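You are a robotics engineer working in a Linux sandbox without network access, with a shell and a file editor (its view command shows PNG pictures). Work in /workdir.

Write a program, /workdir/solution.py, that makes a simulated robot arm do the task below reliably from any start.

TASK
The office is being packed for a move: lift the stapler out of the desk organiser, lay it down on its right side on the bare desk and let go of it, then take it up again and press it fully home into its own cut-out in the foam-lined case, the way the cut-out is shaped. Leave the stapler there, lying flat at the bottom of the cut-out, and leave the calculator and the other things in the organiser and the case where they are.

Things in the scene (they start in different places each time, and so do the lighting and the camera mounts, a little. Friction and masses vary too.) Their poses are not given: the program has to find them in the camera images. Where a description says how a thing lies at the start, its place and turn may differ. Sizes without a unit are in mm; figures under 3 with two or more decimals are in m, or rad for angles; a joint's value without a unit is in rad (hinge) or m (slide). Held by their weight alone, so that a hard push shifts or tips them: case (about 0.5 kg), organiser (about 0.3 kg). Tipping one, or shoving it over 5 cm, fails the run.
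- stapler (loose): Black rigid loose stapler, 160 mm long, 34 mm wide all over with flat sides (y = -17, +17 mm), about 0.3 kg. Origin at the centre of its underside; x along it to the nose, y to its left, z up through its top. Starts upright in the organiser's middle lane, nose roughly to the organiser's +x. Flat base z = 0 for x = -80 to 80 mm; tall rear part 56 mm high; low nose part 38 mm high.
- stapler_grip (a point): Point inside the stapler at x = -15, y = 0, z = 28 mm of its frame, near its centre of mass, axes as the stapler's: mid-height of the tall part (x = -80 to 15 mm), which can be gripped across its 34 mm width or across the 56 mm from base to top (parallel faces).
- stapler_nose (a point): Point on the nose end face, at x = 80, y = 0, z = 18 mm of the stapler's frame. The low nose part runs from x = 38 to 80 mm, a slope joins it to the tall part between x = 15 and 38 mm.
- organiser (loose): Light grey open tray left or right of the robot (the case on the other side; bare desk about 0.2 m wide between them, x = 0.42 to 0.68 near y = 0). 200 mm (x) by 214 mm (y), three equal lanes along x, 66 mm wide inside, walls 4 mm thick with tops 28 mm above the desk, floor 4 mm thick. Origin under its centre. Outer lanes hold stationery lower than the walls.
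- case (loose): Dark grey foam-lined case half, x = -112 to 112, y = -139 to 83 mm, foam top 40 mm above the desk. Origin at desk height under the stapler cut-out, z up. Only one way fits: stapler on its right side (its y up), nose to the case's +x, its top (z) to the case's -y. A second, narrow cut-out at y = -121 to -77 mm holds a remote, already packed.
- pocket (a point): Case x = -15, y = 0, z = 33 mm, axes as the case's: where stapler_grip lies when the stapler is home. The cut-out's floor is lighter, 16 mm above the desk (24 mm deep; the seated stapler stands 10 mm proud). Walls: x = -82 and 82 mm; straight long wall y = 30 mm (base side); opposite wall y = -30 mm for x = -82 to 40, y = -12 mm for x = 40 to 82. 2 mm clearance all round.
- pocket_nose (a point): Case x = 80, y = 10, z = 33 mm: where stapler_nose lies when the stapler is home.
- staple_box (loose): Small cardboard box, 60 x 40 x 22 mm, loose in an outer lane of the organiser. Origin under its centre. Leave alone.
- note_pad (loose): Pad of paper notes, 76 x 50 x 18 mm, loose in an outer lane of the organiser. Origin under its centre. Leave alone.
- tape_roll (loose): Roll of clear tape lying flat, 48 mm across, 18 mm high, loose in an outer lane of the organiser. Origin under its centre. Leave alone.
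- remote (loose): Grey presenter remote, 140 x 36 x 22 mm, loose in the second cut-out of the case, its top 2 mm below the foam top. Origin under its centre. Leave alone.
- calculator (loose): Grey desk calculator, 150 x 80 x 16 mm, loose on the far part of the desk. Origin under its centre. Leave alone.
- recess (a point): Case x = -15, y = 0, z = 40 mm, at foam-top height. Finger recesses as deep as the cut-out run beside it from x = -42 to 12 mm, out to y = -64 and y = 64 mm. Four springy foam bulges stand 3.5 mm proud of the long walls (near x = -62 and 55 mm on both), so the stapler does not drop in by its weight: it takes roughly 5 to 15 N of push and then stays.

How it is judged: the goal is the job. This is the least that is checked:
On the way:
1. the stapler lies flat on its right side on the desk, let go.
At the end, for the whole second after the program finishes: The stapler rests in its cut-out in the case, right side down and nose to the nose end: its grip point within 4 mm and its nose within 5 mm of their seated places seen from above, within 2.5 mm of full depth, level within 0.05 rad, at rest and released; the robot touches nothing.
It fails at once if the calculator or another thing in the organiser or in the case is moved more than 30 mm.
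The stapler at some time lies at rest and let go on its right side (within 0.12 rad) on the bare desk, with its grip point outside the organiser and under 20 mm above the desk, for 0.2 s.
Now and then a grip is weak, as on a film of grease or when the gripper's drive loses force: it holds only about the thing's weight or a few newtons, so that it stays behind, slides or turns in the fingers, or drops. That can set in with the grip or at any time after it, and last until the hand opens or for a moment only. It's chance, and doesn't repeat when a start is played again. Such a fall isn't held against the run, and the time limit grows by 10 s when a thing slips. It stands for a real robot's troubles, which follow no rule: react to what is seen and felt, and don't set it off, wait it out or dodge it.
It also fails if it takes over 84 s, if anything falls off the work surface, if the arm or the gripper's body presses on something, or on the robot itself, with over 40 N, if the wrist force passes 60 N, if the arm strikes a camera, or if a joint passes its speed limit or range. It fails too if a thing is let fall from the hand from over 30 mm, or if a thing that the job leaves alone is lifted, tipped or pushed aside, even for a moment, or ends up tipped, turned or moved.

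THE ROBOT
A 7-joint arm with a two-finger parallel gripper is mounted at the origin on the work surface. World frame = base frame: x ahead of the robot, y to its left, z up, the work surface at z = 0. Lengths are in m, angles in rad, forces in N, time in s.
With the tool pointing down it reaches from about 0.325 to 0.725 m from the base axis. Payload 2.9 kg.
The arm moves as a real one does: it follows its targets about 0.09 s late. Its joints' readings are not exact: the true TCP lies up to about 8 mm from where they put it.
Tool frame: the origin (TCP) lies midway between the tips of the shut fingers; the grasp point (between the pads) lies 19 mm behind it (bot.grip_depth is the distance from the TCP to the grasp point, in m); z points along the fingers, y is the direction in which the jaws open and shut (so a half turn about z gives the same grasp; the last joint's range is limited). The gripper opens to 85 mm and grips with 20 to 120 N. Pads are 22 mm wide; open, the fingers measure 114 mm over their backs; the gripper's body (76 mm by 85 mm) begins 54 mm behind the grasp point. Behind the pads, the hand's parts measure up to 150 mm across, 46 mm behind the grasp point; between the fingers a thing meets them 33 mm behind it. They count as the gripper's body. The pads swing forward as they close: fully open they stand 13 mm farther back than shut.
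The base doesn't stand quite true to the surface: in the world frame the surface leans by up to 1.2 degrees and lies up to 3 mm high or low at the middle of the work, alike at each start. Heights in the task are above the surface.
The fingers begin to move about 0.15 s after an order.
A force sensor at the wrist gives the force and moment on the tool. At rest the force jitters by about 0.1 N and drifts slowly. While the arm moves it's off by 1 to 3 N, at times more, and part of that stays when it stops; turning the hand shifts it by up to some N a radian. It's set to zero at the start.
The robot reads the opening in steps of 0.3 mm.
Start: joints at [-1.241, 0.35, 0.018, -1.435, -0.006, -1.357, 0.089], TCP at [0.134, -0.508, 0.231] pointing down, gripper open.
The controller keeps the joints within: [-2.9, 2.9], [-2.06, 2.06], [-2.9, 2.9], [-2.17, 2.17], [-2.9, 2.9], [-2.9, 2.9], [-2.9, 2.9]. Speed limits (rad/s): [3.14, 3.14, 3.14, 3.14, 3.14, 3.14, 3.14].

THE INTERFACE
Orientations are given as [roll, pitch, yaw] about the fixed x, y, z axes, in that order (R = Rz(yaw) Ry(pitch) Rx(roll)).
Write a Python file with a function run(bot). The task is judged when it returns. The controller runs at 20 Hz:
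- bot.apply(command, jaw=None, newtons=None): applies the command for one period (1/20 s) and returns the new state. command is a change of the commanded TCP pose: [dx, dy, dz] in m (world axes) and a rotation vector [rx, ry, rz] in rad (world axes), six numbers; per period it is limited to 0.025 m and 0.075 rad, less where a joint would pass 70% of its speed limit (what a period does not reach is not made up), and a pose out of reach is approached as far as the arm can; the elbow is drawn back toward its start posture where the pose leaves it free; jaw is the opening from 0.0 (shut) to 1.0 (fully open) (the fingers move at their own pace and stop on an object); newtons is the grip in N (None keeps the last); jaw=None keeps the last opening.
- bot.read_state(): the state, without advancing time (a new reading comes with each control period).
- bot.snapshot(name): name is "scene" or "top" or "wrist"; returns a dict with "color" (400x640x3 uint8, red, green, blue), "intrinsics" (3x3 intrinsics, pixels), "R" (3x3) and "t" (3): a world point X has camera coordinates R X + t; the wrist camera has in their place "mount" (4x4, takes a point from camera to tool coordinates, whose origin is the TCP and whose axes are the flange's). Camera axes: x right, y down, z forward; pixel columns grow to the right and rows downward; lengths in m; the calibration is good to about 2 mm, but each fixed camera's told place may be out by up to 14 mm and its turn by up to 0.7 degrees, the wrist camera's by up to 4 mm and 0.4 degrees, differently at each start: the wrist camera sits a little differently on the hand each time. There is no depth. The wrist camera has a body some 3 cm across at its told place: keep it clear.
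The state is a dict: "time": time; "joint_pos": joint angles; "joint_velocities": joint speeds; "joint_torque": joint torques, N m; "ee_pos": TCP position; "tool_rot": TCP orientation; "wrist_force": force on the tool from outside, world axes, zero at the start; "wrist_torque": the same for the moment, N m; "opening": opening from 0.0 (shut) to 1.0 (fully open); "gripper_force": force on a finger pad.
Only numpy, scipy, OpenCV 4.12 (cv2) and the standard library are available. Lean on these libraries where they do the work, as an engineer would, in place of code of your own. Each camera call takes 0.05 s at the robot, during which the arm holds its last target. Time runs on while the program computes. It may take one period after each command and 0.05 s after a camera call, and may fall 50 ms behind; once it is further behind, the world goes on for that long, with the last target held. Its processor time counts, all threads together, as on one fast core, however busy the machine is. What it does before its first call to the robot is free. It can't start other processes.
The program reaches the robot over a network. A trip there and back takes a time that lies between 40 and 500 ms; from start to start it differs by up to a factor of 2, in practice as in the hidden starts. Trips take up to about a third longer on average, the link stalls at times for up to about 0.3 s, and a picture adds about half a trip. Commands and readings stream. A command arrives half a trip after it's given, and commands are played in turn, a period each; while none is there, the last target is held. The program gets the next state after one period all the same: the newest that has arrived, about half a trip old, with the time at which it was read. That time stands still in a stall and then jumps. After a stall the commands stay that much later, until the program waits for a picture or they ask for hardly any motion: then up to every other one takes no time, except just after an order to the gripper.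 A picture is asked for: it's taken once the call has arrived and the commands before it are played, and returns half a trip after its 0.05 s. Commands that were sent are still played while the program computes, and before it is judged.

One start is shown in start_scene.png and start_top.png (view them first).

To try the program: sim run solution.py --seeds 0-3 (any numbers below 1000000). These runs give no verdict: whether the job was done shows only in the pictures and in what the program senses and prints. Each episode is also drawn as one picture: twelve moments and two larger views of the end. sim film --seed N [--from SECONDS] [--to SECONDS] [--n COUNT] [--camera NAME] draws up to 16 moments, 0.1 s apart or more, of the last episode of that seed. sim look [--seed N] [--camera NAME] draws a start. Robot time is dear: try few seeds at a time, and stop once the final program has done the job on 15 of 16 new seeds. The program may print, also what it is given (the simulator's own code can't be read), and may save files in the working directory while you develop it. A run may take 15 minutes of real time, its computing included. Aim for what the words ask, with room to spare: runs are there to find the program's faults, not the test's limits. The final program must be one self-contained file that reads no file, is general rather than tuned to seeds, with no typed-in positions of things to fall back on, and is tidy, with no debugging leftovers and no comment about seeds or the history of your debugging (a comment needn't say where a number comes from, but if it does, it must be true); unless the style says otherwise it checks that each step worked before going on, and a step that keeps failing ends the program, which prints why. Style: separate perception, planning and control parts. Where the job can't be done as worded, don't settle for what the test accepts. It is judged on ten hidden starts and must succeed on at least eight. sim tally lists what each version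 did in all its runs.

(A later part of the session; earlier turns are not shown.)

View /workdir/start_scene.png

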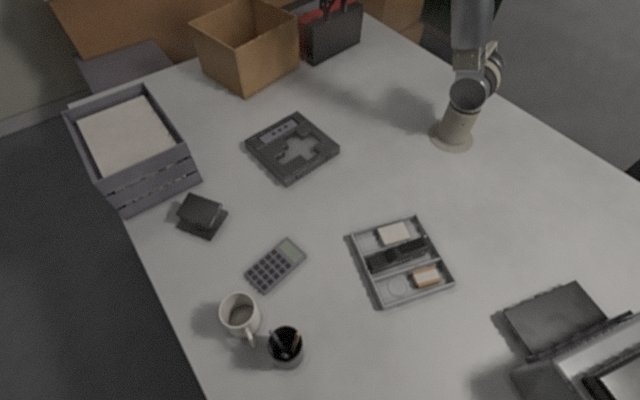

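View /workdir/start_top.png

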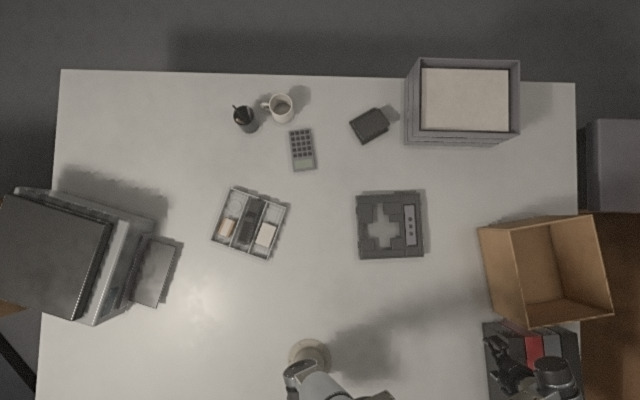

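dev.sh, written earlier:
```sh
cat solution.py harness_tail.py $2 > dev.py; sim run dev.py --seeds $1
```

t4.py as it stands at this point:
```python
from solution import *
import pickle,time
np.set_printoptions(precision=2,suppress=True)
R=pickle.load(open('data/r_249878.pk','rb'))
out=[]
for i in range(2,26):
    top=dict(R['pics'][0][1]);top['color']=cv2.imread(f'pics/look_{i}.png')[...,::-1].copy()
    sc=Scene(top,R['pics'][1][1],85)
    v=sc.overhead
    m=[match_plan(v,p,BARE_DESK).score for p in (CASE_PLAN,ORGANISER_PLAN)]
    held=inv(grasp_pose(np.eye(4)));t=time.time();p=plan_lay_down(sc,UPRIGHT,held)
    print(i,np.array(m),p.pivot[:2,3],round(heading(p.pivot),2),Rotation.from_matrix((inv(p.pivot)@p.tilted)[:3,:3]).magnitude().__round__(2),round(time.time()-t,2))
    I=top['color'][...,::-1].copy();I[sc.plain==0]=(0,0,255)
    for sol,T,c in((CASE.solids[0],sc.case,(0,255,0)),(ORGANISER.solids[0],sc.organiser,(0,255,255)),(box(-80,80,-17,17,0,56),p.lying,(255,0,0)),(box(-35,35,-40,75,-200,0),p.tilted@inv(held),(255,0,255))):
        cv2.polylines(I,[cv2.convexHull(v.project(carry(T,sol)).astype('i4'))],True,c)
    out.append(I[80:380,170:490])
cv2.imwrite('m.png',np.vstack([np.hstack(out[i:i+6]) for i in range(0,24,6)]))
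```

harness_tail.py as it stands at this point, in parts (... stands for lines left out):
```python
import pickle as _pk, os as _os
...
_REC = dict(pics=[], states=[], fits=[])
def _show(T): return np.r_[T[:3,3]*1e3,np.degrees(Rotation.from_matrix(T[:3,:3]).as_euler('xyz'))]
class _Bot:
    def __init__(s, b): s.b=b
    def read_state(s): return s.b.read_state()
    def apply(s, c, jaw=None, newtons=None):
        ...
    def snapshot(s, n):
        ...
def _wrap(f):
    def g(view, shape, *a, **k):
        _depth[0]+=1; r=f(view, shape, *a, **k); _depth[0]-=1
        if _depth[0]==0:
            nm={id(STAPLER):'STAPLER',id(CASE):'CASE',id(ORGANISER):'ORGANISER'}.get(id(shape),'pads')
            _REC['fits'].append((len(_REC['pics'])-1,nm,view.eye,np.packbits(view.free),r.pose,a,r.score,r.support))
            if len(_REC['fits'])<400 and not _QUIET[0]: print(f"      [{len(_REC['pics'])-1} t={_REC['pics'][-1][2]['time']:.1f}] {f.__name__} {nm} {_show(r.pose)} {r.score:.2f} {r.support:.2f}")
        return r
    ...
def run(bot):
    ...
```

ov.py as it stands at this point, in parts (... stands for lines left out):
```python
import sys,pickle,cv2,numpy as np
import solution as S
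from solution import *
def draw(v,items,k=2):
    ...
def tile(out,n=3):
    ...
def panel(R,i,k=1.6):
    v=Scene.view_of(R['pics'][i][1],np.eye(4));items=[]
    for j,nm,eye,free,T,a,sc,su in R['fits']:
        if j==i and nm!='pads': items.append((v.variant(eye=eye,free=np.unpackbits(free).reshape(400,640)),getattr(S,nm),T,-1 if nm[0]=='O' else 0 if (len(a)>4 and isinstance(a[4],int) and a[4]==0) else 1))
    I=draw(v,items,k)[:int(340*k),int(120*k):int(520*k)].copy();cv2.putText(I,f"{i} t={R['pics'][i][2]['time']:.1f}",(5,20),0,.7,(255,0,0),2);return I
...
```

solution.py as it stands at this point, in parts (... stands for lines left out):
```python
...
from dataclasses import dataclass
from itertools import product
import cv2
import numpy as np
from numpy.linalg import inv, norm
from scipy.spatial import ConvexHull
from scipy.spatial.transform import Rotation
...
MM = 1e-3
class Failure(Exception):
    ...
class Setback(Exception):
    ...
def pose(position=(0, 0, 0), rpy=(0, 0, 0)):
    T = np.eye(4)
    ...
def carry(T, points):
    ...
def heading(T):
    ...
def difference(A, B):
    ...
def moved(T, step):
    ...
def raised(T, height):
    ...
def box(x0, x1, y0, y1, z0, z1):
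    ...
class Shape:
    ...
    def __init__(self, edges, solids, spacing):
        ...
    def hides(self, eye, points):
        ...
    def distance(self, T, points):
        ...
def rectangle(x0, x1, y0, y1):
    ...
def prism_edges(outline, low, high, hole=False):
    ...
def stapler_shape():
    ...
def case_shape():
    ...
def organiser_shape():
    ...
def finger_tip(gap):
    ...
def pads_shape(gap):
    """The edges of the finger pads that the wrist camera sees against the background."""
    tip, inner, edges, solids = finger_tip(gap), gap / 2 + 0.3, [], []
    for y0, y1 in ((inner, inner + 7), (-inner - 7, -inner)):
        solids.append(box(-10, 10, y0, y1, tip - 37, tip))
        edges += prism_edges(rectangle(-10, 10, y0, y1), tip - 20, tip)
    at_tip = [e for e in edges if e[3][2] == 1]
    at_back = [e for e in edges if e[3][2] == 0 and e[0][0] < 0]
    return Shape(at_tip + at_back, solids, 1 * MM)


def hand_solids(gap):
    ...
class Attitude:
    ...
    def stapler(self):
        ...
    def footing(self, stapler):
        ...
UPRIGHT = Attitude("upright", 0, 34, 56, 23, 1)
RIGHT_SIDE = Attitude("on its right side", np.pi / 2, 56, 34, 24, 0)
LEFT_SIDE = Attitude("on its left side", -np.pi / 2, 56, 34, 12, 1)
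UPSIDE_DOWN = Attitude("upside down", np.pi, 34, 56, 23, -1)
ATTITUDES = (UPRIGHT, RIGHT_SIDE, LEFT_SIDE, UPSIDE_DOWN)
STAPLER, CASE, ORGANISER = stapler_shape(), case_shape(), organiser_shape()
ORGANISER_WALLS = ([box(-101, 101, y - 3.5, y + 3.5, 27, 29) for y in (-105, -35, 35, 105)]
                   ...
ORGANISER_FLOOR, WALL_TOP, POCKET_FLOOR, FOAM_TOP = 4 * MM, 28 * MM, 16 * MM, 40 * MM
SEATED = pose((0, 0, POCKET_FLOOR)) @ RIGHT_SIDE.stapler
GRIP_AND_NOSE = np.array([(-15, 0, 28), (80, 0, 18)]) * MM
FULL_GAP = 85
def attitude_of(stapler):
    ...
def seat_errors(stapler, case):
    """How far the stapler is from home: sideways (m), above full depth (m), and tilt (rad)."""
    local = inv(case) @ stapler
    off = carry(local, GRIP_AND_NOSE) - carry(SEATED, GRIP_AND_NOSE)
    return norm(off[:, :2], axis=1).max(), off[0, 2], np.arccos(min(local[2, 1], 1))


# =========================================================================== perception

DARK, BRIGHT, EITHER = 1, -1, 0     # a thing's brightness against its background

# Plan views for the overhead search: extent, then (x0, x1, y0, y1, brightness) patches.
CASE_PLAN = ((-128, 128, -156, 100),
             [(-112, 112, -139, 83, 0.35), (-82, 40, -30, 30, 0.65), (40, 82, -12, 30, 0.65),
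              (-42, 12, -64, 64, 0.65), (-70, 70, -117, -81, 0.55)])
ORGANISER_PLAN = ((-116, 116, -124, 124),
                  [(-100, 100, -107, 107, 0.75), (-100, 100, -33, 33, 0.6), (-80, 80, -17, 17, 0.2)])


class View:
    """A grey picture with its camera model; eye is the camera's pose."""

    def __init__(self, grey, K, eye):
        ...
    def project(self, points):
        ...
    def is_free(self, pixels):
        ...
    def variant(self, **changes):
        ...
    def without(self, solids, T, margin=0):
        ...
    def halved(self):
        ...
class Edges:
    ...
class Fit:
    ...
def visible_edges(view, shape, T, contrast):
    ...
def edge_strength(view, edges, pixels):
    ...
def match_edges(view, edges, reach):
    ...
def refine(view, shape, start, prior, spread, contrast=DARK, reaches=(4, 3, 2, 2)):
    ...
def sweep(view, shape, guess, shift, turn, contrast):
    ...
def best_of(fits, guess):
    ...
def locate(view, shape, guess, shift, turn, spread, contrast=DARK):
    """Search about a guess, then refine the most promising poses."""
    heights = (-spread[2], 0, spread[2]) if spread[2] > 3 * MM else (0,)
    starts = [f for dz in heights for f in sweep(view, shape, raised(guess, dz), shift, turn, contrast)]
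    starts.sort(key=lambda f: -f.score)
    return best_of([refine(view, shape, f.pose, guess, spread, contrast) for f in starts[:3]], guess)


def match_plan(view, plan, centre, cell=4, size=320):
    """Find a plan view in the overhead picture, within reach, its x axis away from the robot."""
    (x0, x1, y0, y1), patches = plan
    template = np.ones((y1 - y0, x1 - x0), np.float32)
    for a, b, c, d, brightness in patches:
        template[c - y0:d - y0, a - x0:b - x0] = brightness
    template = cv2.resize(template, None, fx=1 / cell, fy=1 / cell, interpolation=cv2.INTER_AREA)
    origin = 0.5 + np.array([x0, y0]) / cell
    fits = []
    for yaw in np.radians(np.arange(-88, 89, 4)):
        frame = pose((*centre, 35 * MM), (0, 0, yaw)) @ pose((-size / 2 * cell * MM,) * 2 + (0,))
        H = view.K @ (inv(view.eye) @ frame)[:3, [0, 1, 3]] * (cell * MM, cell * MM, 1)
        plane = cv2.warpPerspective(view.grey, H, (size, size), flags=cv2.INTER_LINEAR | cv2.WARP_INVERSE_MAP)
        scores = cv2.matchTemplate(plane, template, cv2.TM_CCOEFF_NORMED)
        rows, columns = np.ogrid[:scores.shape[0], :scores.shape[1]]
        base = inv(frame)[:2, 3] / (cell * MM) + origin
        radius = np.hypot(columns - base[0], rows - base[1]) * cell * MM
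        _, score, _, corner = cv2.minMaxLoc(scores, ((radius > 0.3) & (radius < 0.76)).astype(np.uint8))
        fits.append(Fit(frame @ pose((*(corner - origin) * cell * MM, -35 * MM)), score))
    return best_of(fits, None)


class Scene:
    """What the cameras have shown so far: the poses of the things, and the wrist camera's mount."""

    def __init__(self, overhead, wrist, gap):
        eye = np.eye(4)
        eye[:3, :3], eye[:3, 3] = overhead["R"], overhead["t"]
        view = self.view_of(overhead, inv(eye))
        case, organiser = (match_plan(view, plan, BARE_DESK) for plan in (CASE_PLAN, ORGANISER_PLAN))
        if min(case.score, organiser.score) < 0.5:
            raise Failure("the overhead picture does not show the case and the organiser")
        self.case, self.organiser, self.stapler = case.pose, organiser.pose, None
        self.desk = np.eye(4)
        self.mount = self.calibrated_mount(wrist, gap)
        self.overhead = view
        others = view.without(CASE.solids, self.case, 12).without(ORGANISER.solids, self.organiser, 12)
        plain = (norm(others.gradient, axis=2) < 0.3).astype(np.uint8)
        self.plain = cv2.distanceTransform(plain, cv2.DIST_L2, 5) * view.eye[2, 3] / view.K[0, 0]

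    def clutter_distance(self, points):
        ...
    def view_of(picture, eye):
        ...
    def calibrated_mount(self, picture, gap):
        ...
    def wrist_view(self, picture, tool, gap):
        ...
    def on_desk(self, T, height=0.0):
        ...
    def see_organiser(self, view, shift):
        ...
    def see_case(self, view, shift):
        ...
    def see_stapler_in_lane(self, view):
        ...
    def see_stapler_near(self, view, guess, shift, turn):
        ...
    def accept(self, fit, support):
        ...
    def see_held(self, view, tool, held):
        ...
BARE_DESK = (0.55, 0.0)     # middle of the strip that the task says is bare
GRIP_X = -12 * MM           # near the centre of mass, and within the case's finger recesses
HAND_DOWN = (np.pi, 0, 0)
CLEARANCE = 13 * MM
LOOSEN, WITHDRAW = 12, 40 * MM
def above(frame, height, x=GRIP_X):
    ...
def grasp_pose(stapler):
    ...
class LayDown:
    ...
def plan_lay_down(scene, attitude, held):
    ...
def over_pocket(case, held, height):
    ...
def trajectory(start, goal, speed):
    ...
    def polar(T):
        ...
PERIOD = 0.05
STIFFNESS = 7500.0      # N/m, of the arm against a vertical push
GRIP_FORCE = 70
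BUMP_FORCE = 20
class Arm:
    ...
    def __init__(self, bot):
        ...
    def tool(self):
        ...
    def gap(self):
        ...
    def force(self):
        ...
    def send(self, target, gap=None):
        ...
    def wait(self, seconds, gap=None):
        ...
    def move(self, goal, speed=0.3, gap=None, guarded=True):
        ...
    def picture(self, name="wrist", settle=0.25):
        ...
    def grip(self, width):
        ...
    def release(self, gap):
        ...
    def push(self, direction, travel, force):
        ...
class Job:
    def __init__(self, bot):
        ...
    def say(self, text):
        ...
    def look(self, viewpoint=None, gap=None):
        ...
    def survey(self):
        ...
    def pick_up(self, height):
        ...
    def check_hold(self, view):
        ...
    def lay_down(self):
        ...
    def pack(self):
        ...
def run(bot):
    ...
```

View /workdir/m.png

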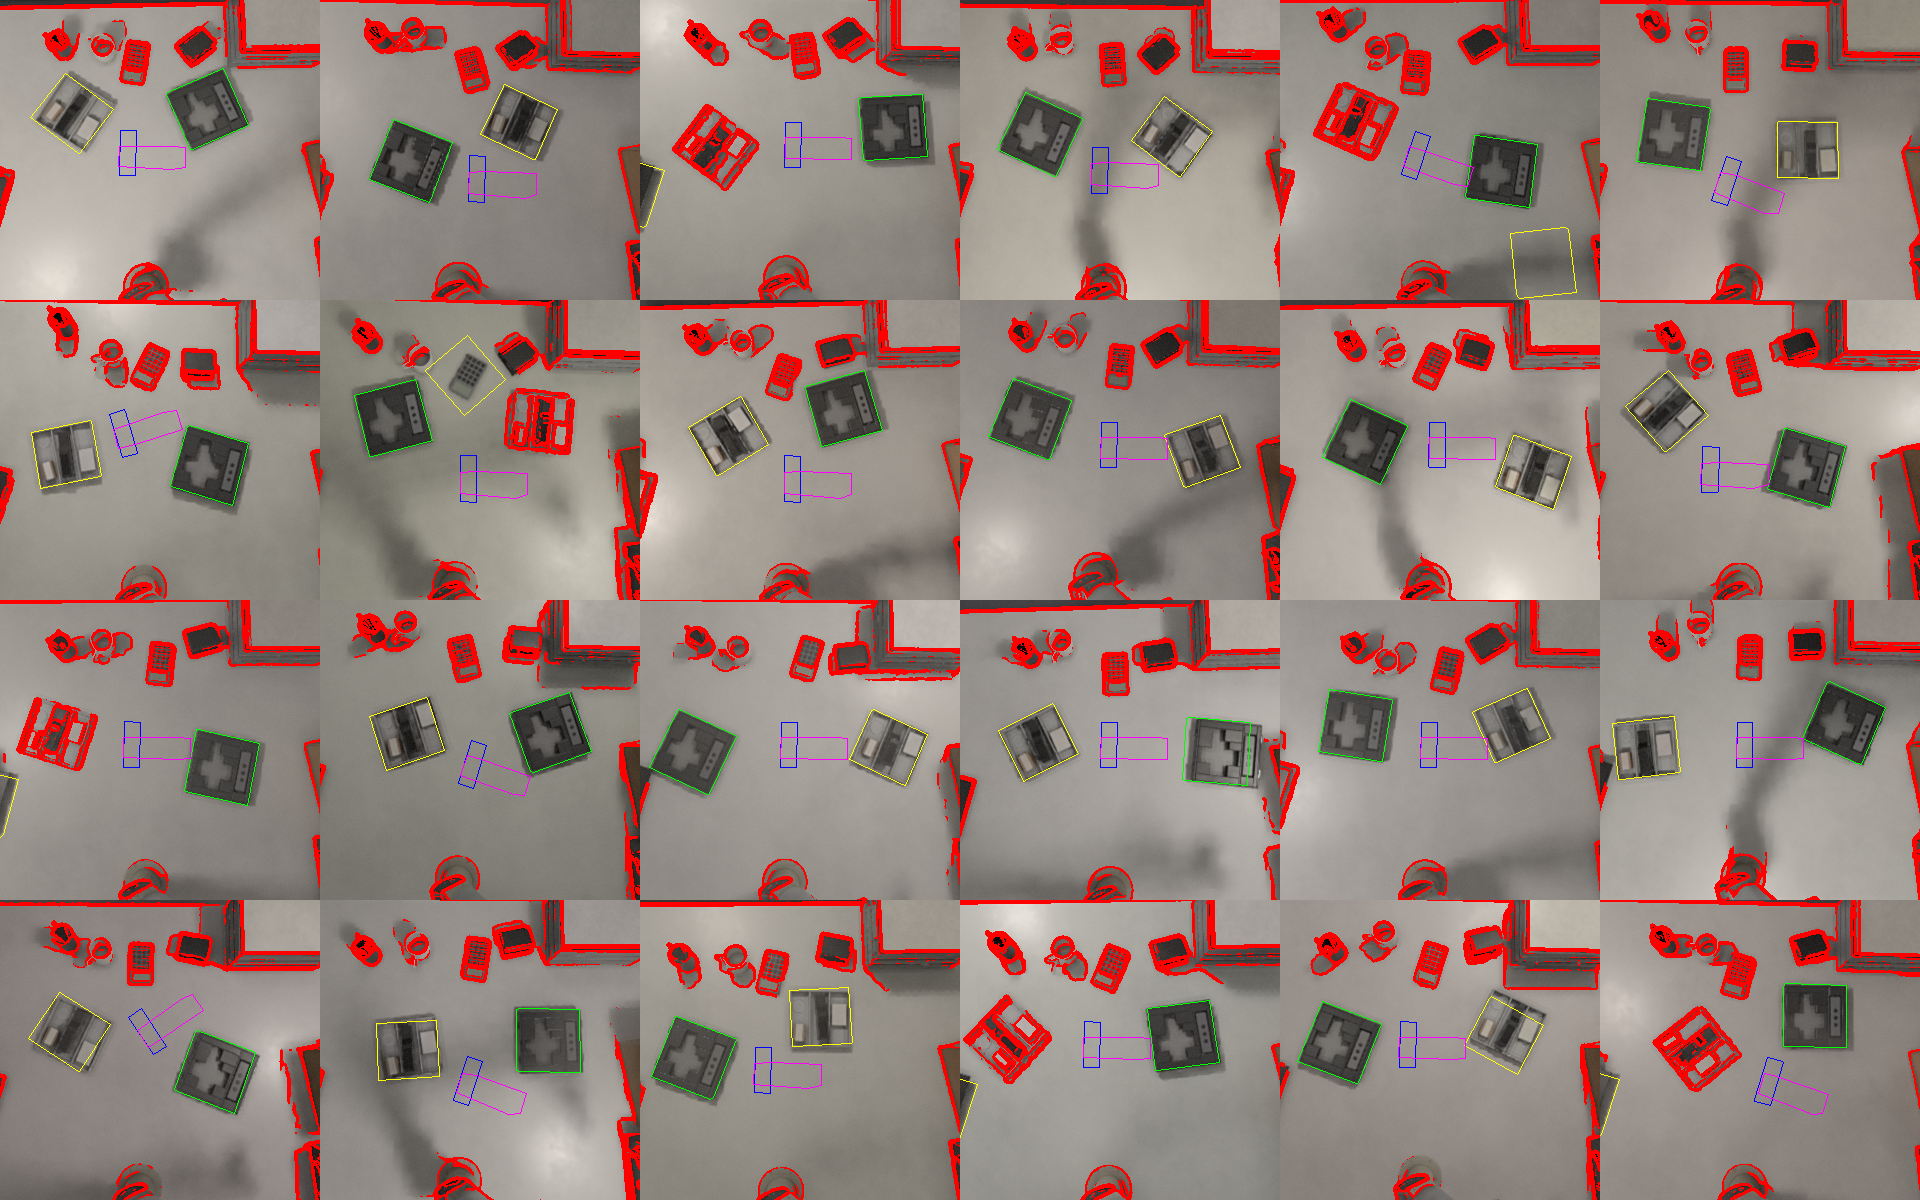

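```bash
cd /workdir; python3 - <<'E'
s=open('solution.py').read()
s=s.replace('''                  [(-100, 100, -107, 107, 0.75), (-100, 100, -33, 33, 0.6), (-80, 80, -17, 17, 0.2)])''',
'''                  [(-103, 103, -110, 110, 0.75), (-100, 100, -107, 107, 1.05), (-96, 96, -103, -37, 0.7),
                   (-96, 96, 37, 103, 0.7), (-96, 96, -33, 33, 0.5), (-80, 80, -17, 17, 0.3)])''')
s=s.replace('''    origin = 0.5 +''','''    template = fine_detail(cv2.GaussianBlur(template, (0, 0), 0.8))
    detail = fine_detail(view.grey)
    origin = 0.5 +''')
s=s.replace("cv2.warpPerspective(view.grey, H","cv2.warpPerspective(detail, H")
s=s.replace('''def match_plan(''','''def fine_detail(image):
    """Local contrast, without the broad shadows and highlights."""
    level = np.log(image + 0.1 * image.mean())
    return level - cv2.GaussianBlur(level, (0, 0), 5, borderType=cv2.BORDER_REPLICATE)


def match_plan(''')
s=s.replace("organiser.score) < 0.5","organiser.score) < 0.3")
open('solution.py','w').write(s)
s=open('t4.py').read()
s=s.replace("    held=inv","""    for p,sh,T in((CASE_PLAN,CASE,sc.case),(ORGANISER_PLAN,ORGANISER,sc.organiser)):
        fr=v.without(sh.solids,T,3).free; m.append(match_plan(v.variant(grey=cv2.inpaint(v.grey.astype('u1'),1-fr,3,cv2.INPAINT_TELEA).astype('f4')),p,BARE_DESK).score)
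    held=inv""")
open('t4.py','w').write(s)
E
python3 t4.py
```

View /workdir/m.png

```text
2 [0.69 0.52 0.46 0.51] [ 0.47 -0.  ] -0.3 1.05 0.01
3 [0.61 0.4  0.46 0.39] [ 0.38 -0.  ] -0.3 1.05 0.01
4 [0.61 0.44 0.55 0.42] [ 0.5  -0.02] 0.0 1.05 0.01
5 [0.7  0.41 0.41 0.42] [ 0.38 -0.03] -0.6 1.05 0.01
6 [0.6  0.43 0.43 0.41] [0.47 0.04] -0.3 1.05 0.01
7 [0.73 0.5  0.41 0.45] [0.38 0.07] -0.3 1.05 0.01
8 [0.57 0.55 0.47 0.46] [0.53 0.09] 0.3 1.05 0.01
9 [0.69 0.41 0.48 0.39] [ 0.47 -0.  ] -0.3 1.05 0.01
10 [0.77 0.46 0.39 0.41] [ 0.38 -0.03] -0.3 1.05 0.01
11 [0.67 0.47 0.35 0.46] [ 0.44 -0.02] -0.6 1.05 0.01
12 [0.81 0.42 0.4  0.46] [ 0.56 -0.11] 0.6 1.05 0.01
13 [0.51 0.41 0.48 0.41] [0.41 0.13] 0.0 1.05 0.01
14 [0.68 0.5  0.4  0.43] [0.5  0.06] 0.0 1.05 0.01
15 [0.44 0.39 0.43 0.38] [ 0.41 -0.03] -0.6 1.05 0.01
16 [0.77 0.46 0.5  0.44] [ 0.53 -0.  ] 0.6 1.05 0.01
17 [0.48 0.41 0.32 0.36] [0.5  0.01] 0.3 1.05 0.01
18 [0.57 0.44 0.39 0.47] [ 0.41 -0.05] -0.3 1.05 0.01
19 [0.63 0.51 0.42 0.42] [0.5  0.01] 0.0 1.05 0.01
20 [0.45 0.41 0.39 0.39] [0.38 0.09] -0.6 1.05 0.01
21 [0.61 0.48 0.45 0.45] [ 0.38 -0.03] -0.3 1.05 0.01
22 [0.51 0.49 0.48 0.48] [0.38 0.13] -0.3 1.05 0.01
23 [0.52 0.49 0.47 0.45] [0.5  0.06] 0.0 1.05 0.01
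24 [0.66 0.51 0.44 0.4 ] [0.5  0.04] 0.0 1.05 0.01
25 [0.69 0.49 0.42 0.43] [ 0.38 -0.08] -0.3 1.05 0.01
```

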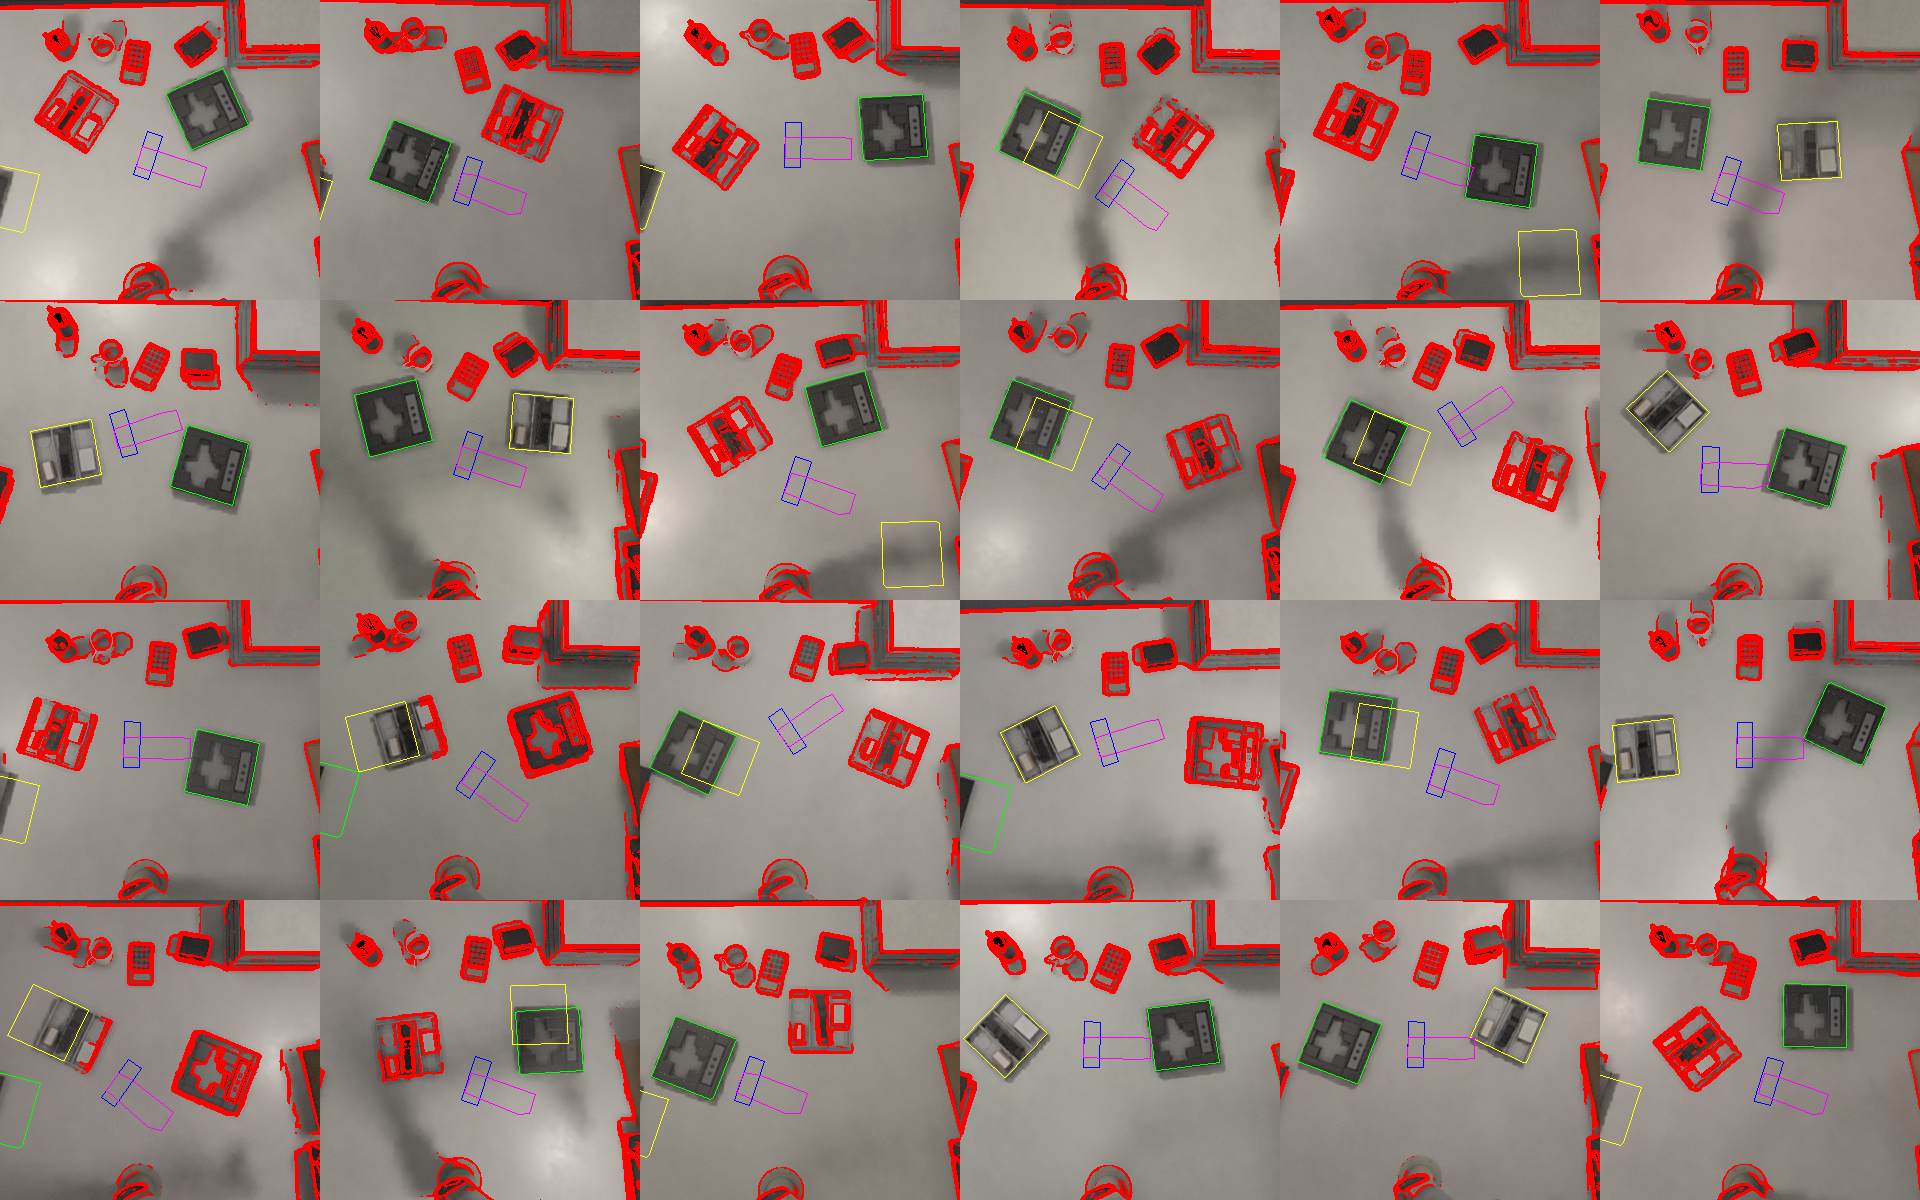

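```bash
cd /workdir; cat > ex3.py <<'E'
import pickle,time
def run(bot):
    a=bot.snapshot('top');b=bot.snapshot('wrist');s=bot.read_state()
    pickle.dump((a,b,s),open(f'data/s_{time.time_ns()}.pk','wb'));print(s['time'],s['ee_pos'],a['t'])
E
sim run ex3.py --seeds 3,5,8,13,14,16,19,21,23,24 | grep -v -e peaks -e drawn -e printed
python3 - <<'E'
s=open('solution.py').read()
s=s.replace('''                  [(-103, 103, -110, 110, 0.75), (-100, 100, -107, 107, 1.05), (-96, 96, -103, -37, 0.7),
                   (-96, 96, 37, 103, 0.7), (-96, 96, -33, 33, 0.5), (-80, 80, -17, 17, 0.3)])''','''                  [(-100, 100, -107, 107, 0.75), (-100, 100, -33, 33, 0.6), (-80, 80, -17, 17, 0.2)])''')
a=s.index('def fine_detail');b=s.index('class Scene')
s=s[:a]+'''def plan_matches(view, plan, cell=5, size=256):
    """Places within reach that look like a plan view, its x axis away from the robot; best first."""
    (x0, x1, y0, y1), patches = plan
    template = np.ones((y1 - y0, x1 - x0), np.float32)
    for a, b, c, d, brightness in patches:
        template[c - y0:d - y0, a - x0:b - x0] = brightness
    template = cv2.resize(template, None, fx=1 / cell, fy=1 / cell, interpolation=cv2.INTER_AREA)
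    origin, cell = 0.5 + np.array([x0, y0]) / cell, cell * MM
    fits = []
    for yaw in np.radians(np.arange(-85, 86, 5)):
        frame = pose((*BARE_DESK, 0), (0, 0, yaw)) @ pose((-size / 2 * cell, -size / 2 * cell, 0))
        H = view.K @ (inv(view.eye) @ raised(frame, 35 * MM))[:3, [0, 1, 3]] * (cell, cell, 1)
        plane = cv2.warpPerspective(view.grey, H, (size, size), flags=cv2.INTER_LINEAR | cv2.WARP_INVERSE_MAP)
        scores = cv2.matchTemplate(plane, template, cv2.TM_CCOEFF_NORMED)
        rows, columns = np.nonzero((scores == cv2.dilate(scores, np.ones((15, 15)))) & (scores > 0.4))
        fits += [Fit(frame @ pose((*((u, v) - origin) * cell, 0)), scores[v, u]) for v, u in zip(rows, columns)]
    matches = []
    for fit in sorted(fits, key=lambda f: -f.score):
        place = fit.pose[:3, 3]
        if 0.3 < norm(place) < 0.76 and all(norm(place - T[:3, 3]) > 0.07 for T in matches):
            matches.append(fit.pose)
    return matches


def find_overhead(view, name, shape, plan, contrast):
    """Of the places that look like a thing's plan view, the one where its edges fit best."""
    spread = [0.03, 0.03, 0.003, 0.002, 0.002, 0.1]
    fit = best_of([locate(view, shape, T, 30 * MM, 0.17, spread, contrast)
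                   for T in plan_matches(view, plan)[:8]], None)
    if fit.support < 0.5:
        raise Failure(f"the overhead picture does not show the {name}")
    return fit.pose


'''+s[b:]
a=s.index('        case, organiser = (match_plan');b=s.index('        self.desk = np.eye(4)')
s=s[:a]+'''        self.case = find_overhead(view, "case", CASE, CASE_PLAN, DARK)
        rest = view.without(CASE.solids, self.case)
        self.organiser = find_overhead(rest, "organiser", ORGANISER, ORGANISER_PLAN, BRIGHT)
        self.stapler = None
'''+s[b:]
open('solution.py','w').write(s)
E
cat > t4.py <<'E'
from solution import *
import pickle,time,glob
np.set_printoptions(precision=2,suppress=True,linewidth=200)
R=pickle.load(open('data/r_249878.pk','rb'))
Ds=[pickle.load(open(f,'rb')) for f in sorted(glob.glob('data/s_*'))]+[(R['pics'][0][1],R['pics'][1][1],0)]
for i in range(2,26):
    top=dict(R['pics'][0][1]);top['color']=cv2.imread(f'pics/look_{i}.png')[...,::-1].copy();Ds.append((top,R['pics'][1][1],0))
out=[]
for top,w,_ in Ds:
    t=time.time()
    try: sc=Scene(top,w,85)
    except Failure as e: print(e); continue
    t=time.time()-t
    v=sc.overhead;sp=[0.03, 0.03, 0.003, 0.002, 0.002, 0.1]
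    print(round(t,2),(sc.mount-w['mount'])[:3,3]*1e3,np.array([locate(v,CASE,T,.03,.17,sp,DARK).score for T in plan_matches(v,CASE_PLAN)[:4]]),np.array([locate(v.without(CASE.solids,sc.case),ORGANISER,T,.03,.17,sp,BRIGHT).score for T in plan_matches(v,ORGANISER_PLAN)[:8]]))
    held=inv(grasp_pose(np.eye(4)));p=plan_lay_down(sc,UPRIGHT,held)
    I=top['color'][...,::-1].copy();I[sc.plain==0]=(0,0,255)
    for sol,T,c in((CASE.solids[0],sc.case,(0,255,0)),(ORGANISER.solids[0],sc.organiser,(0,255,255)),(box(-80,80,-17,17,0,56),p.lying,(255,0,0)),(box(-35,35,-40,75,-200,0),p.tilted@inv(held),(255,0,255))):
        cv2.polylines(I,[cv2.convexHull(v.project(carry(T,sol)).astype('i4'))],True,c)
    out.append(I[120:320,170:490])
import ov;ov.tile(out,6)
E
python3 t4.py
```

View /workdir/m.png

```text
seed 3: ran (1.66 s)
    0.3167 [ 0.13363266 -0.50563046  0.22596341] [-0.01798054  0.56118138  1.19353289]
seed 5: ran (1.82 s)
    0.4833 [ 0.13350851 -0.50569073  0.22599594] [-0.01019585  0.56917945  1.15878256]
seed 8: ran (1.75 s)
    0.4 [ 0.13370923 -0.50563924  0.22598841] [-0.04980851  0.57722491  1.17580781]
seed 13: ran (1.69 s)
    0.3417 [ 0.13350346 -0.50568488  0.2260167 ] [1.15099571e-03 5.84888757e-01 1.18512239e+00]
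seed 14: ran (1.63 s)
    0.3 [ 0.13375972 -0.50561367  0.22593515] [-0.02983528  0.55577556  1.18503512]
seed 16: ran (1.62 s)
    0.2833 [ 0.13373585 -0.50563279  0.22597666] [2.63340045e-04 5.82478024e-01 1.16828377e+00]
seed 19: ran (1.75 s)
    0.4083 [ 0.13371844 -0.50566881  0.22597847] [-0.01995554  0.59503243  1.16622024]
seed 21: ran (1.74 s)
    0.3833 [ 0.13357319 -0.50565844  0.22598685] [-0.01096215  0.59953364  1.16233704]
seed 23: ran (1.61 s)
    0.2667 [ 0.13369021 -0.50566449  0.22603471] [-0.03064536  0.56134994  1.1934567 ]
seed 24: ran (1.65 s)
    0.3167 [ 0.13367069 -0.5056645   0.2259891 ] [0.00195182 0.57109736 1.16492784]
10 run
0.36 [0.53 0.26 1.8 ] [0.69 0.41 0.55] [0.17 0.58 0.31 0.12 0.1  0.27 0.09 0.29]
0.3 [-0.59 -1.    2.49] [0.75 0.43] [0.45 0.57 0.29 0.09 0.3  0.37 0.09]
0.33 [-3.35 -1.97 -0.58] [0.71 0.55] [0.58 0.14 0.2  0.39 0.27 0.2  0.02 0.43]
0.32 [-0.17 -2.93  2.39] [0.7  0.38] [0.38 0.52 0.05 0.18 0.07 0.41 0.32 0.08]
0.34 [ 1.52 -1.86  1.16] [0.72 0.38 0.5 ] [0.55 0.32 0.27 0.31 0.27 0.32 0.66 0.32]
0.35 [ 1.88 -0.31  2.61] [0.71 0.39 0.5 ] [0.57 0.3  0.24 0.14 0.2  0.23 0.25 0.24]
0.34 [-1.61 -1.01  1.81] [0.67 0.38 0.55] [0.51 0.38 0.04 0.29 0.31 0.17 0.25 0.17]
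0.31 [0.75 1.   0.59] [0.73 0.33] [0.52 0.3  0.32 0.13 0.26 0.32 0.24 0.31]
0.33 [ 0.53 -1.32  4.08] [0.74 0.51 0.38] [0.45 0.2  0.32 0.23 0.08 0.26 0.22 0.31]
0.26 [-3.39  2.19 -0.54] [0.7 0.4] [0.41 0.57 0.22 0.53 0.29]
0.32 [ 2.52 -1.5   0.39] [0.79 0.43] [0.6  0.41 0.35 0.2  0.33 0.24 0.2  0.24]
0.33 [ 2.52 -1.5   0.39] [0.75 0.41 0.57] [0.48 0.11 0.36 0.31 0.34 0.16 0.21 0.26]
0.31 [ 2.52 -1.5   0.39] [0.79 0.42] [0.6  0.42 0.34 0.2  0.34 0.24 0.2  0.25]
0.32 [ 2.52 -1.5   0.39] [0.75 0.42] [0.45 0.57 0.3  0.15 0.28 0.13 0.1  0.29]
0.31 [ 2.52 -1.5   0.39] [0.73 0.5 ] [0.57 0.14 0.31 0.24 0.49 0.27 0.24 0.21]
0.36 [ 2.52 -1.5   0.39] [0.72 0.59 0.4  0.55] [0.15 0.59 0.24 0.41 0.28 0.25 0.17 0.21]
0.34 [ 2.52 -1.5   0.39] [0.73 0.37 0.38] [0.42 0.3  0.13 0.23 0.13 0.17 0.11 0.28]
0.32 [ 2.52 -1.5   0.39] [0.77 0.4  0.58] [0.55 0.4  0.27 0.21 0.32 0.27 0.29 0.22]
0.35 [ 2.52 -1.5   0.39] [0.69 0.4  0.54] [0.17 0.58 0.32 0.12 0.1  0.26 0.05 0.29]
0.29 [ 2.52 -1.5   0.39] [0.76] [0.55 0.13 0.21 0.33 0.11 0.18 0.24 0.21]
0.31 [ 2.52 -1.5   0.39] [0.73 0.38] [0.54 0.32 0.15 0.3  0.03 0.3  0.04]
0.35 [ 2.52 -1.5   0.39] [0.75 0.41 0.52 0.54] [0.08 0.54 0.31 0.1  0.18 0.23]
0.38 [ 2.52 -1.5   0.39] [0.76 0.37 0.39 0.59] [0.62 0.2  0.32 0.28 0.23 0.28 0.27 0.3 ]
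0.31 [ 2.52 -1.5   0.39] [0.71 0.37] [0.39 0.53 0.18 0.18 0.17 0.09 0.22 0.15]
0.34 [ 2.52 -1.5   0.39] [0.73 0.39 0.5 ] [0.56 0.33 0.31 0.27 0.32 0.28 0.64 0.33]
0.34 [ 2.52 -1.5   0.39] [0.71 0.53 0.36] [0.47 0.28 0.21 0.23 0.19 0.12 0.27 0.35]
0.37 [ 2.52 -1.5   0.39] [0.7  0.44 0.49] [0.55 0.16 0.28 0.19 0.25 0.29 0.27 0.25]
0.34 [ 2.52 -1.5   0.39] [0.73 0.38] [0.5  0.11 0.19 0.31 0.25 0.34 0.24 0.35]
0.36 [ 2.52 -1.5   0.39] [0.75 0.48 0.44] [0.42 0.16 0.32 0.16 0.56 0.21 0.04 0.26]
0.34 [ 2.52 -1.5   0.39] [0.72 0.35] [0.53 0.28 0.13 0.32 0.26 0.32 0.24 0.23]
0.35 [ 2.52 -1.5   0.39] [0.69 0.34 0.44] [0.53 0.32 0.14 0.32 0.14 0.31 0.25 0.27]
0.35 [ 2.52 -1.5   0.39] [0.66 0.4  0.57] [0.47 0.37 0.25 0.04 0.29 0.07 0.28 0.3 ]
0.36 [ 2.52 -1.5   0.39] [0.76 0.42 0.54] [0.39 0.54 0.03 0.35 0.25 0.78 0.3  0.3 ]
0.32 [ 2.52 -1.5   0.39] [0.74 0.52 0.39] [0.46 0.32 0.23 0.03 0.27 0.24 0.11]
0.31 [ 2.52 -1.5   0.39] [0.72 0.38 0.55] [0.42 0.58 0.24 0.32 0.32 0.35 0.22]
```

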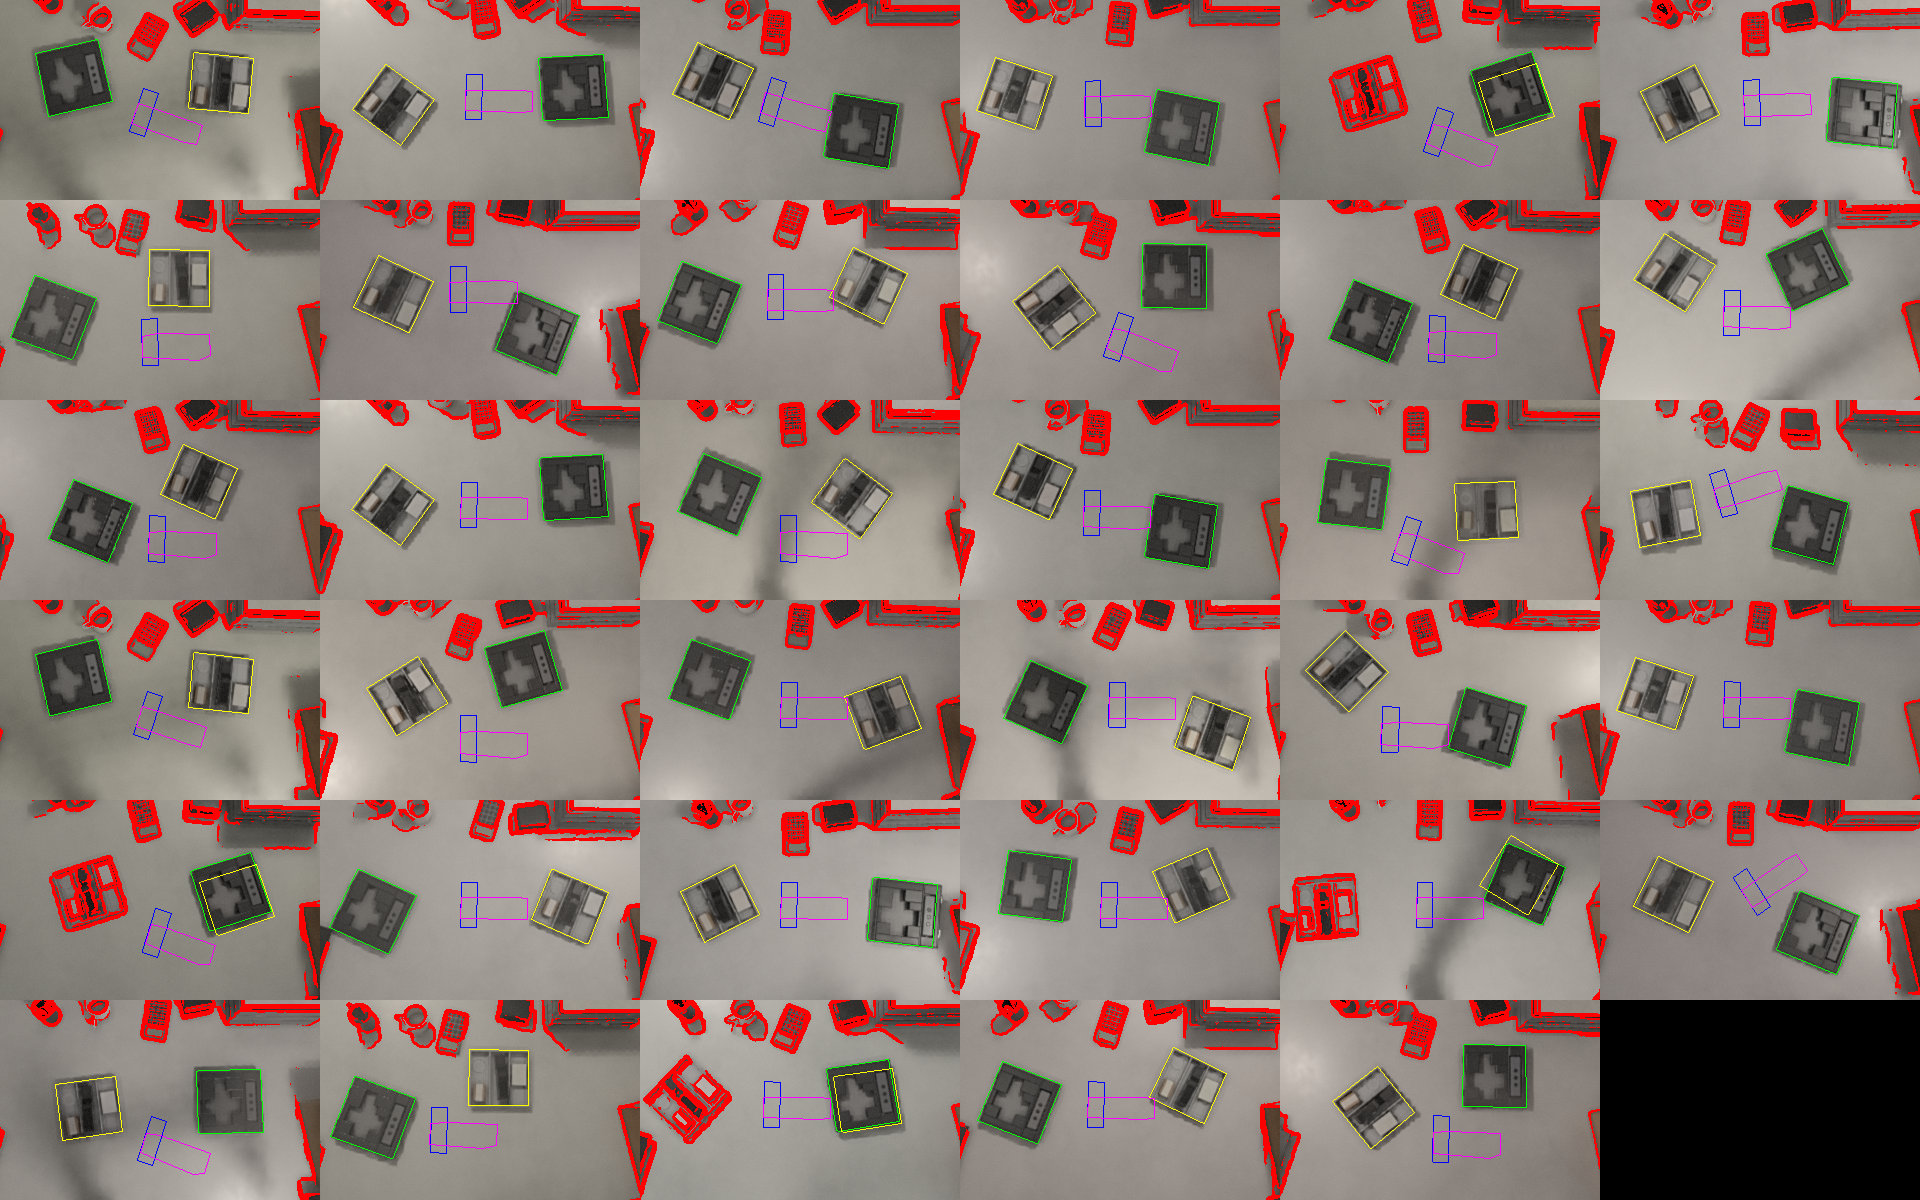

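```bash
cd /workdir; python3 - <<'E'
s=open('solution.py').read()
s=s.replace('''        if 0.3 < norm(place) < 0.76 and all(''','''        in_reach = 0.3 < norm(place) < 0.76 and abs(np.arctan2(place[1], place[0])) < 0.95
        if in_reach and all(''').replace('"""Places within reach that look like a plan view, its x axis away from the robot; best first."""','"""Places in front of the robot that look like a plan view facing away from it, best first."""')
s=s.replace('''def find_overhead(view, name, shape, plan, contrast):
    """Of the places that look like a thing's plan view, the one where its edges fit best."""''','''def find_overhead(view, name, shape, places, contrast):
    """Of some likely places for a thing, the one where its edges fit best."""''')
s=s.replace('''spread, contrast)
                   for T in plan_matches(view, plan)[:8]], None)''','''spread, contrast) for T in places[:5]], None)''')
s=s.replace('''CASE, CASE_PLAN, DARK)
        rest = view.without(CASE.solids, self.case)
        self.organiser = find_overhead(rest, "organiser", ORGANISER, ORGANISER_PLAN, BRIGHT)''','''CASE, plan_matches(view, CASE_PLAN), DARK)
        opposite = [T for T in plan_matches(view, ORGANISER_PLAN) if T[1, 3] * np.sign(self.case[1, 3]) < -0.08]
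        self.organiser = find_overhead(view, "organiser", ORGANISER, opposite, BRIGHT)''')
s=s.replace("gap / 2 + 0.3, [], []","gap / 2 + 0.7, [], []")
open('solution.py','w').write(s)
s=open('t4.py').read()
a=s.index("    print(round(t,2)");b=s.index("    held=inv")
s=s[:a]+"    print(round(t,2),(sc.mount-w['mount'])[:3,3]*1e3,sc.case[:2,3],sc.organiser[:2,3],[(round(f.score,2),round(f.support,2)) for f in [locate(v,ORGANISER,T,.03,.17,sp,BRIGHT) for T in plan_matches(v,ORGANISER_PLAN) if T[1,3]*np.sign(sc.case[1,3])<-.08][:4]].__repr__().replace('np.float64',''))\n"+s[b:]
open('t4.py','w').write(s)
E
python3 t4.py; sed -i 's/and not _QUIET\[0\]/and not _QUIET[0] and len(_REC["pics"])>2/' harness_tail.py; sed -i 's/if j==i and nm/if j==i and i>1 and nm/; s/if f\[1\]!=.pads.})/if f[0]>1})/' ov.py; sh dev.sh 2
```

```text
0.23 [1.21 0.26 0.56] [0.57 0.25] [ 0.57 -0.3 ] [((0.58), (0.82)), ((0.12), (0.02)), ((0.26), (0.31))]
0.16 [ 0.09 -1.    1.28] [ 0.54 -0.36] [0.47 0.26] [((0.57), (0.76))]
0.2 [-2.69 -2.   -1.84] [ 0.39 -0.25] [0.57 0.24] [((0.58), (0.83)), ((0.32), (0.29))]
0.15 [ 0.5  -2.98  1.14] [ 0.42 -0.24] [0.54 0.33] [((0.52), (0.78))]
0.18 [ 2.19 -1.89 -0.1 ] [ 0.51 -0.28] [0.51 0.19] [((0.55), (0.85))]
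0.18 [ 2.55 -0.34  1.36] [ 0.46 -0.39] [0.5  0.23] [((0.57), (0.9))]
0.2 [-0.94 -1.04  0.58] [0.48 0.33] [ 0.6  -0.14] [((0.51), (0.84)), ((0.27), (0.23))]
0.16 [ 1.43  0.97 -0.67] [ 0.42 -0.24] [0.54 0.25] [((0.52), (0.89))]
0.18 [ 1.21 -1.35  2.86] [0.49 0.31] [ 0.54 -0.32] [((0.45), (0.73))]
0.16 [-2.73  2.21 -1.79] [ 0.59 -0.19] [0.47 0.2 ] [((0.57), (0.82))]
0.15 [ 3.22 -1.55 -0.87] [0.45 0.2 ] [ 0.59 -0.21] [((0.6), (0.88))]
0.18 [ 3.22 -1.55 -0.87] [ 0.62 -0.21] [0.61 0.24] [((0.48), (0.8))]
0.15 [ 3.22 -1.55 -0.87] [0.45 0.2 ] [ 0.59 -0.21] [((0.6), (0.9))]
0.16 [ 3.22 -1.55 -0.87] [ 0.57 -0.38] [0.5  0.24] [((0.57), (0.78)), ((0.31), (0.32))]
0.15 [ 3.22 -1.55 -0.87] [0.54 0.24] [ 0.53 -0.26] [((0.57), (0.82))]
0.22 [ 3.22 -1.55 -0.87] [ 0.42 -0.26] [0.58 0.24] [((0.59), (0.83)), ((0.33), (0.3))]
0.19 [ 3.22 -1.55 -0.87] [0.54 0.27] [ 0.48 -0.24] [((0.42), (0.74)), ((0.17), (0.1))]
0.2 [ 3.22 -1.55 -0.87] [ 0.44 -0.22] [0.46 0.27] [((0.55), (0.73)), ((0.29), (0.26))]
0.21 [ 3.22 -1.55 -0.87] [0.59 0.27] [ 0.58 -0.29] [((0.58), (0.83)), ((0.12), (0.01)), ((0.26), (0.23))]
0.16 [ 3.22 -1.55 -0.87] [ 0.62 -0.2 ] [0.53 0.19] [((0.55), (0.79)), ((0.33), (0.3))]
0.17 [ 3.22 -1.55 -0.87] [0.6  0.28] [ 0.48 -0.37] [((0.54), (0.87)), ((0.15), (0.07))]
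0.22 [ 3.22 -1.55 -0.87] [0.52 0.22] [ 0.4 -0.4] [((0.08), (0.0)), ((0.54), (0.81))]
0.21 [ 3.22 -1.55 -0.87] [ 0.43 -0.21] [0.62 0.27] [((0.62), (0.91)), ((0.28), (0.25))]
0.16 [ 3.22 -1.55 -0.87] [ 0.43 -0.26] [0.54 0.31] [((0.53), (0.78))]
0.21 [ 3.22 -1.55 -0.87] [ 0.54 -0.3 ] [0.55 0.18] [((0.56), (0.87)), ((0.28), (0.25)), ((0.28), (0.25))]
0.2 [ 3.22 -1.55 -0.87] [0.48 0.34] [ 0.5  -0.39] [((0.47), (0.83)), ((0.27), (0.2))]
0.18 [ 3.22 -1.55 -0.87] [ 0.48 -0.41] [0.5  0.22] [((0.55), (0.87))]
0.17 [ 3.22 -1.55 -0.87] [0.57 0.26] [ 0.57 -0.33] [((0.5), (0.85)), ((0.19), (0.15))]
0.2 [ 3.22 -1.55 -0.87] [ 0.59 -0.35] [0.48 0.34] [((0.42), (0.55)), ((0.28), (0.24))]
0.16 [ 3.22 -1.55 -0.87] [ 0.42 -0.25] [0.53 0.24] [((0.53), (0.9))]
0.21 [ 3.22 -1.55 -0.87] [ 0.52 -0.29] [0.49 0.18] [((0.53), (0.86)), ((0.14), (0.1))]
0.21 [ 3.22 -1.55 -0.87] [0.46 0.33] [ 0.6  -0.14] [((0.47), (0.81)), ((0.28), (0.25))]
0.21 [ 3.22 -1.55 -0.87] [ 0.53 -0.27] [0.53 0.34] [((0.54), (0.85)), ((0.3), (0.28))]
0.2 [ 3.22 -1.55 -0.87] [0.51 0.32] [ 0.57 -0.32] [((0.46), (0.76))]
0.2 [ 3.22 -1.55 -0.87] [ 0.61 -0.24] [0.49 0.17] [((0.58), (0.81)), ((0.35), (0.29))]
seed 2: ran (36.28 s, 0.65 s of it while the program computed)
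  peaks (forces smoothed over 0.04 s; joint_speed as a share of its limit): {'wrist_N': 23.14, 'joint_speed': 0.35}
  printed:
          [2 t=3.3] locate ORGANISER [ 574.6 -208.9   -3.7    0.1    0.5  -23.4] 0.84 0.95
          [3 t=5.0] locate ORGANISER [ 574.8 -207.8   -4.    -0.2    0.8  -23.2] 0.78 0.93
          [3 t=5.0] locate STAPLER [ 578.5 -207.9   -1.    -0.2    0.8  -23.8] 0.73 0.91
          [4 t=8.8] refine STAPLER [  11.3   -0.1   34.2 -180.    -0.3   -0. ] 0.64 0.87
     14.5 s  touch 1.2
          [6 t=19.8] locate STAPLER [377.8 -33.6  13.3  90.4   0.6  -0.1] 0.88 0.89
          [7 t=23.4] refine STAPLER [ 12.8 -28.1 -11.  -90.   -0.1   0.1] 0.86 0.89
          [8 t=25.7] refine STAPLER [ 13.  -28.   -8.6 -90.   -0.5   0.2] 0.67 0.83
          [8 t=25.7] locate CASE [435.2 201.9  -5.8   0.1   0.9 -20.5] 0.74 0.87
     25.7 s  aside 3.9 h 47.1
          [9 t=27.1] refine STAPLER [ 12.9 -27.8 -10.  -90.   -0.3   0.4] 0.72 0.86
          [9 t=27.1] locate CASE [435.1 201.9  -5.8   0.1   0.9 -20.6] 0.75 0.89
     27.1 s  aside 0.9 h 30.2
          [10 t=28.2] refine STAPLER [ 12.9 -28.  -10.3 -90.   -0.2   0.6] 0.73 0.92
          [10 t=28.2] locate CASE [435.4 201.7  -5.5   0.2   0.9 -20.6] 0.73 0.83
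     28.2 s  aside 0.6 h 28.9
     32.9 s  pressed [ 2.  -1.9  4.4]
          [12 t=34.9] locate CASE [435.5 202.2  -5.6  -0.1   0.9 -20.6] 0.74 0.85
          [12 t=34.9] locate STAPLER [446.9 224.9  28.9  89.9   0.9 -18.9] 0.49 0.61
     34.9 s  seen [275.4 -14.    5.3]
    data/r_253869.pk
seed 2 drawn, picture: /workdir/pics/film_14_2.png
1 run
```

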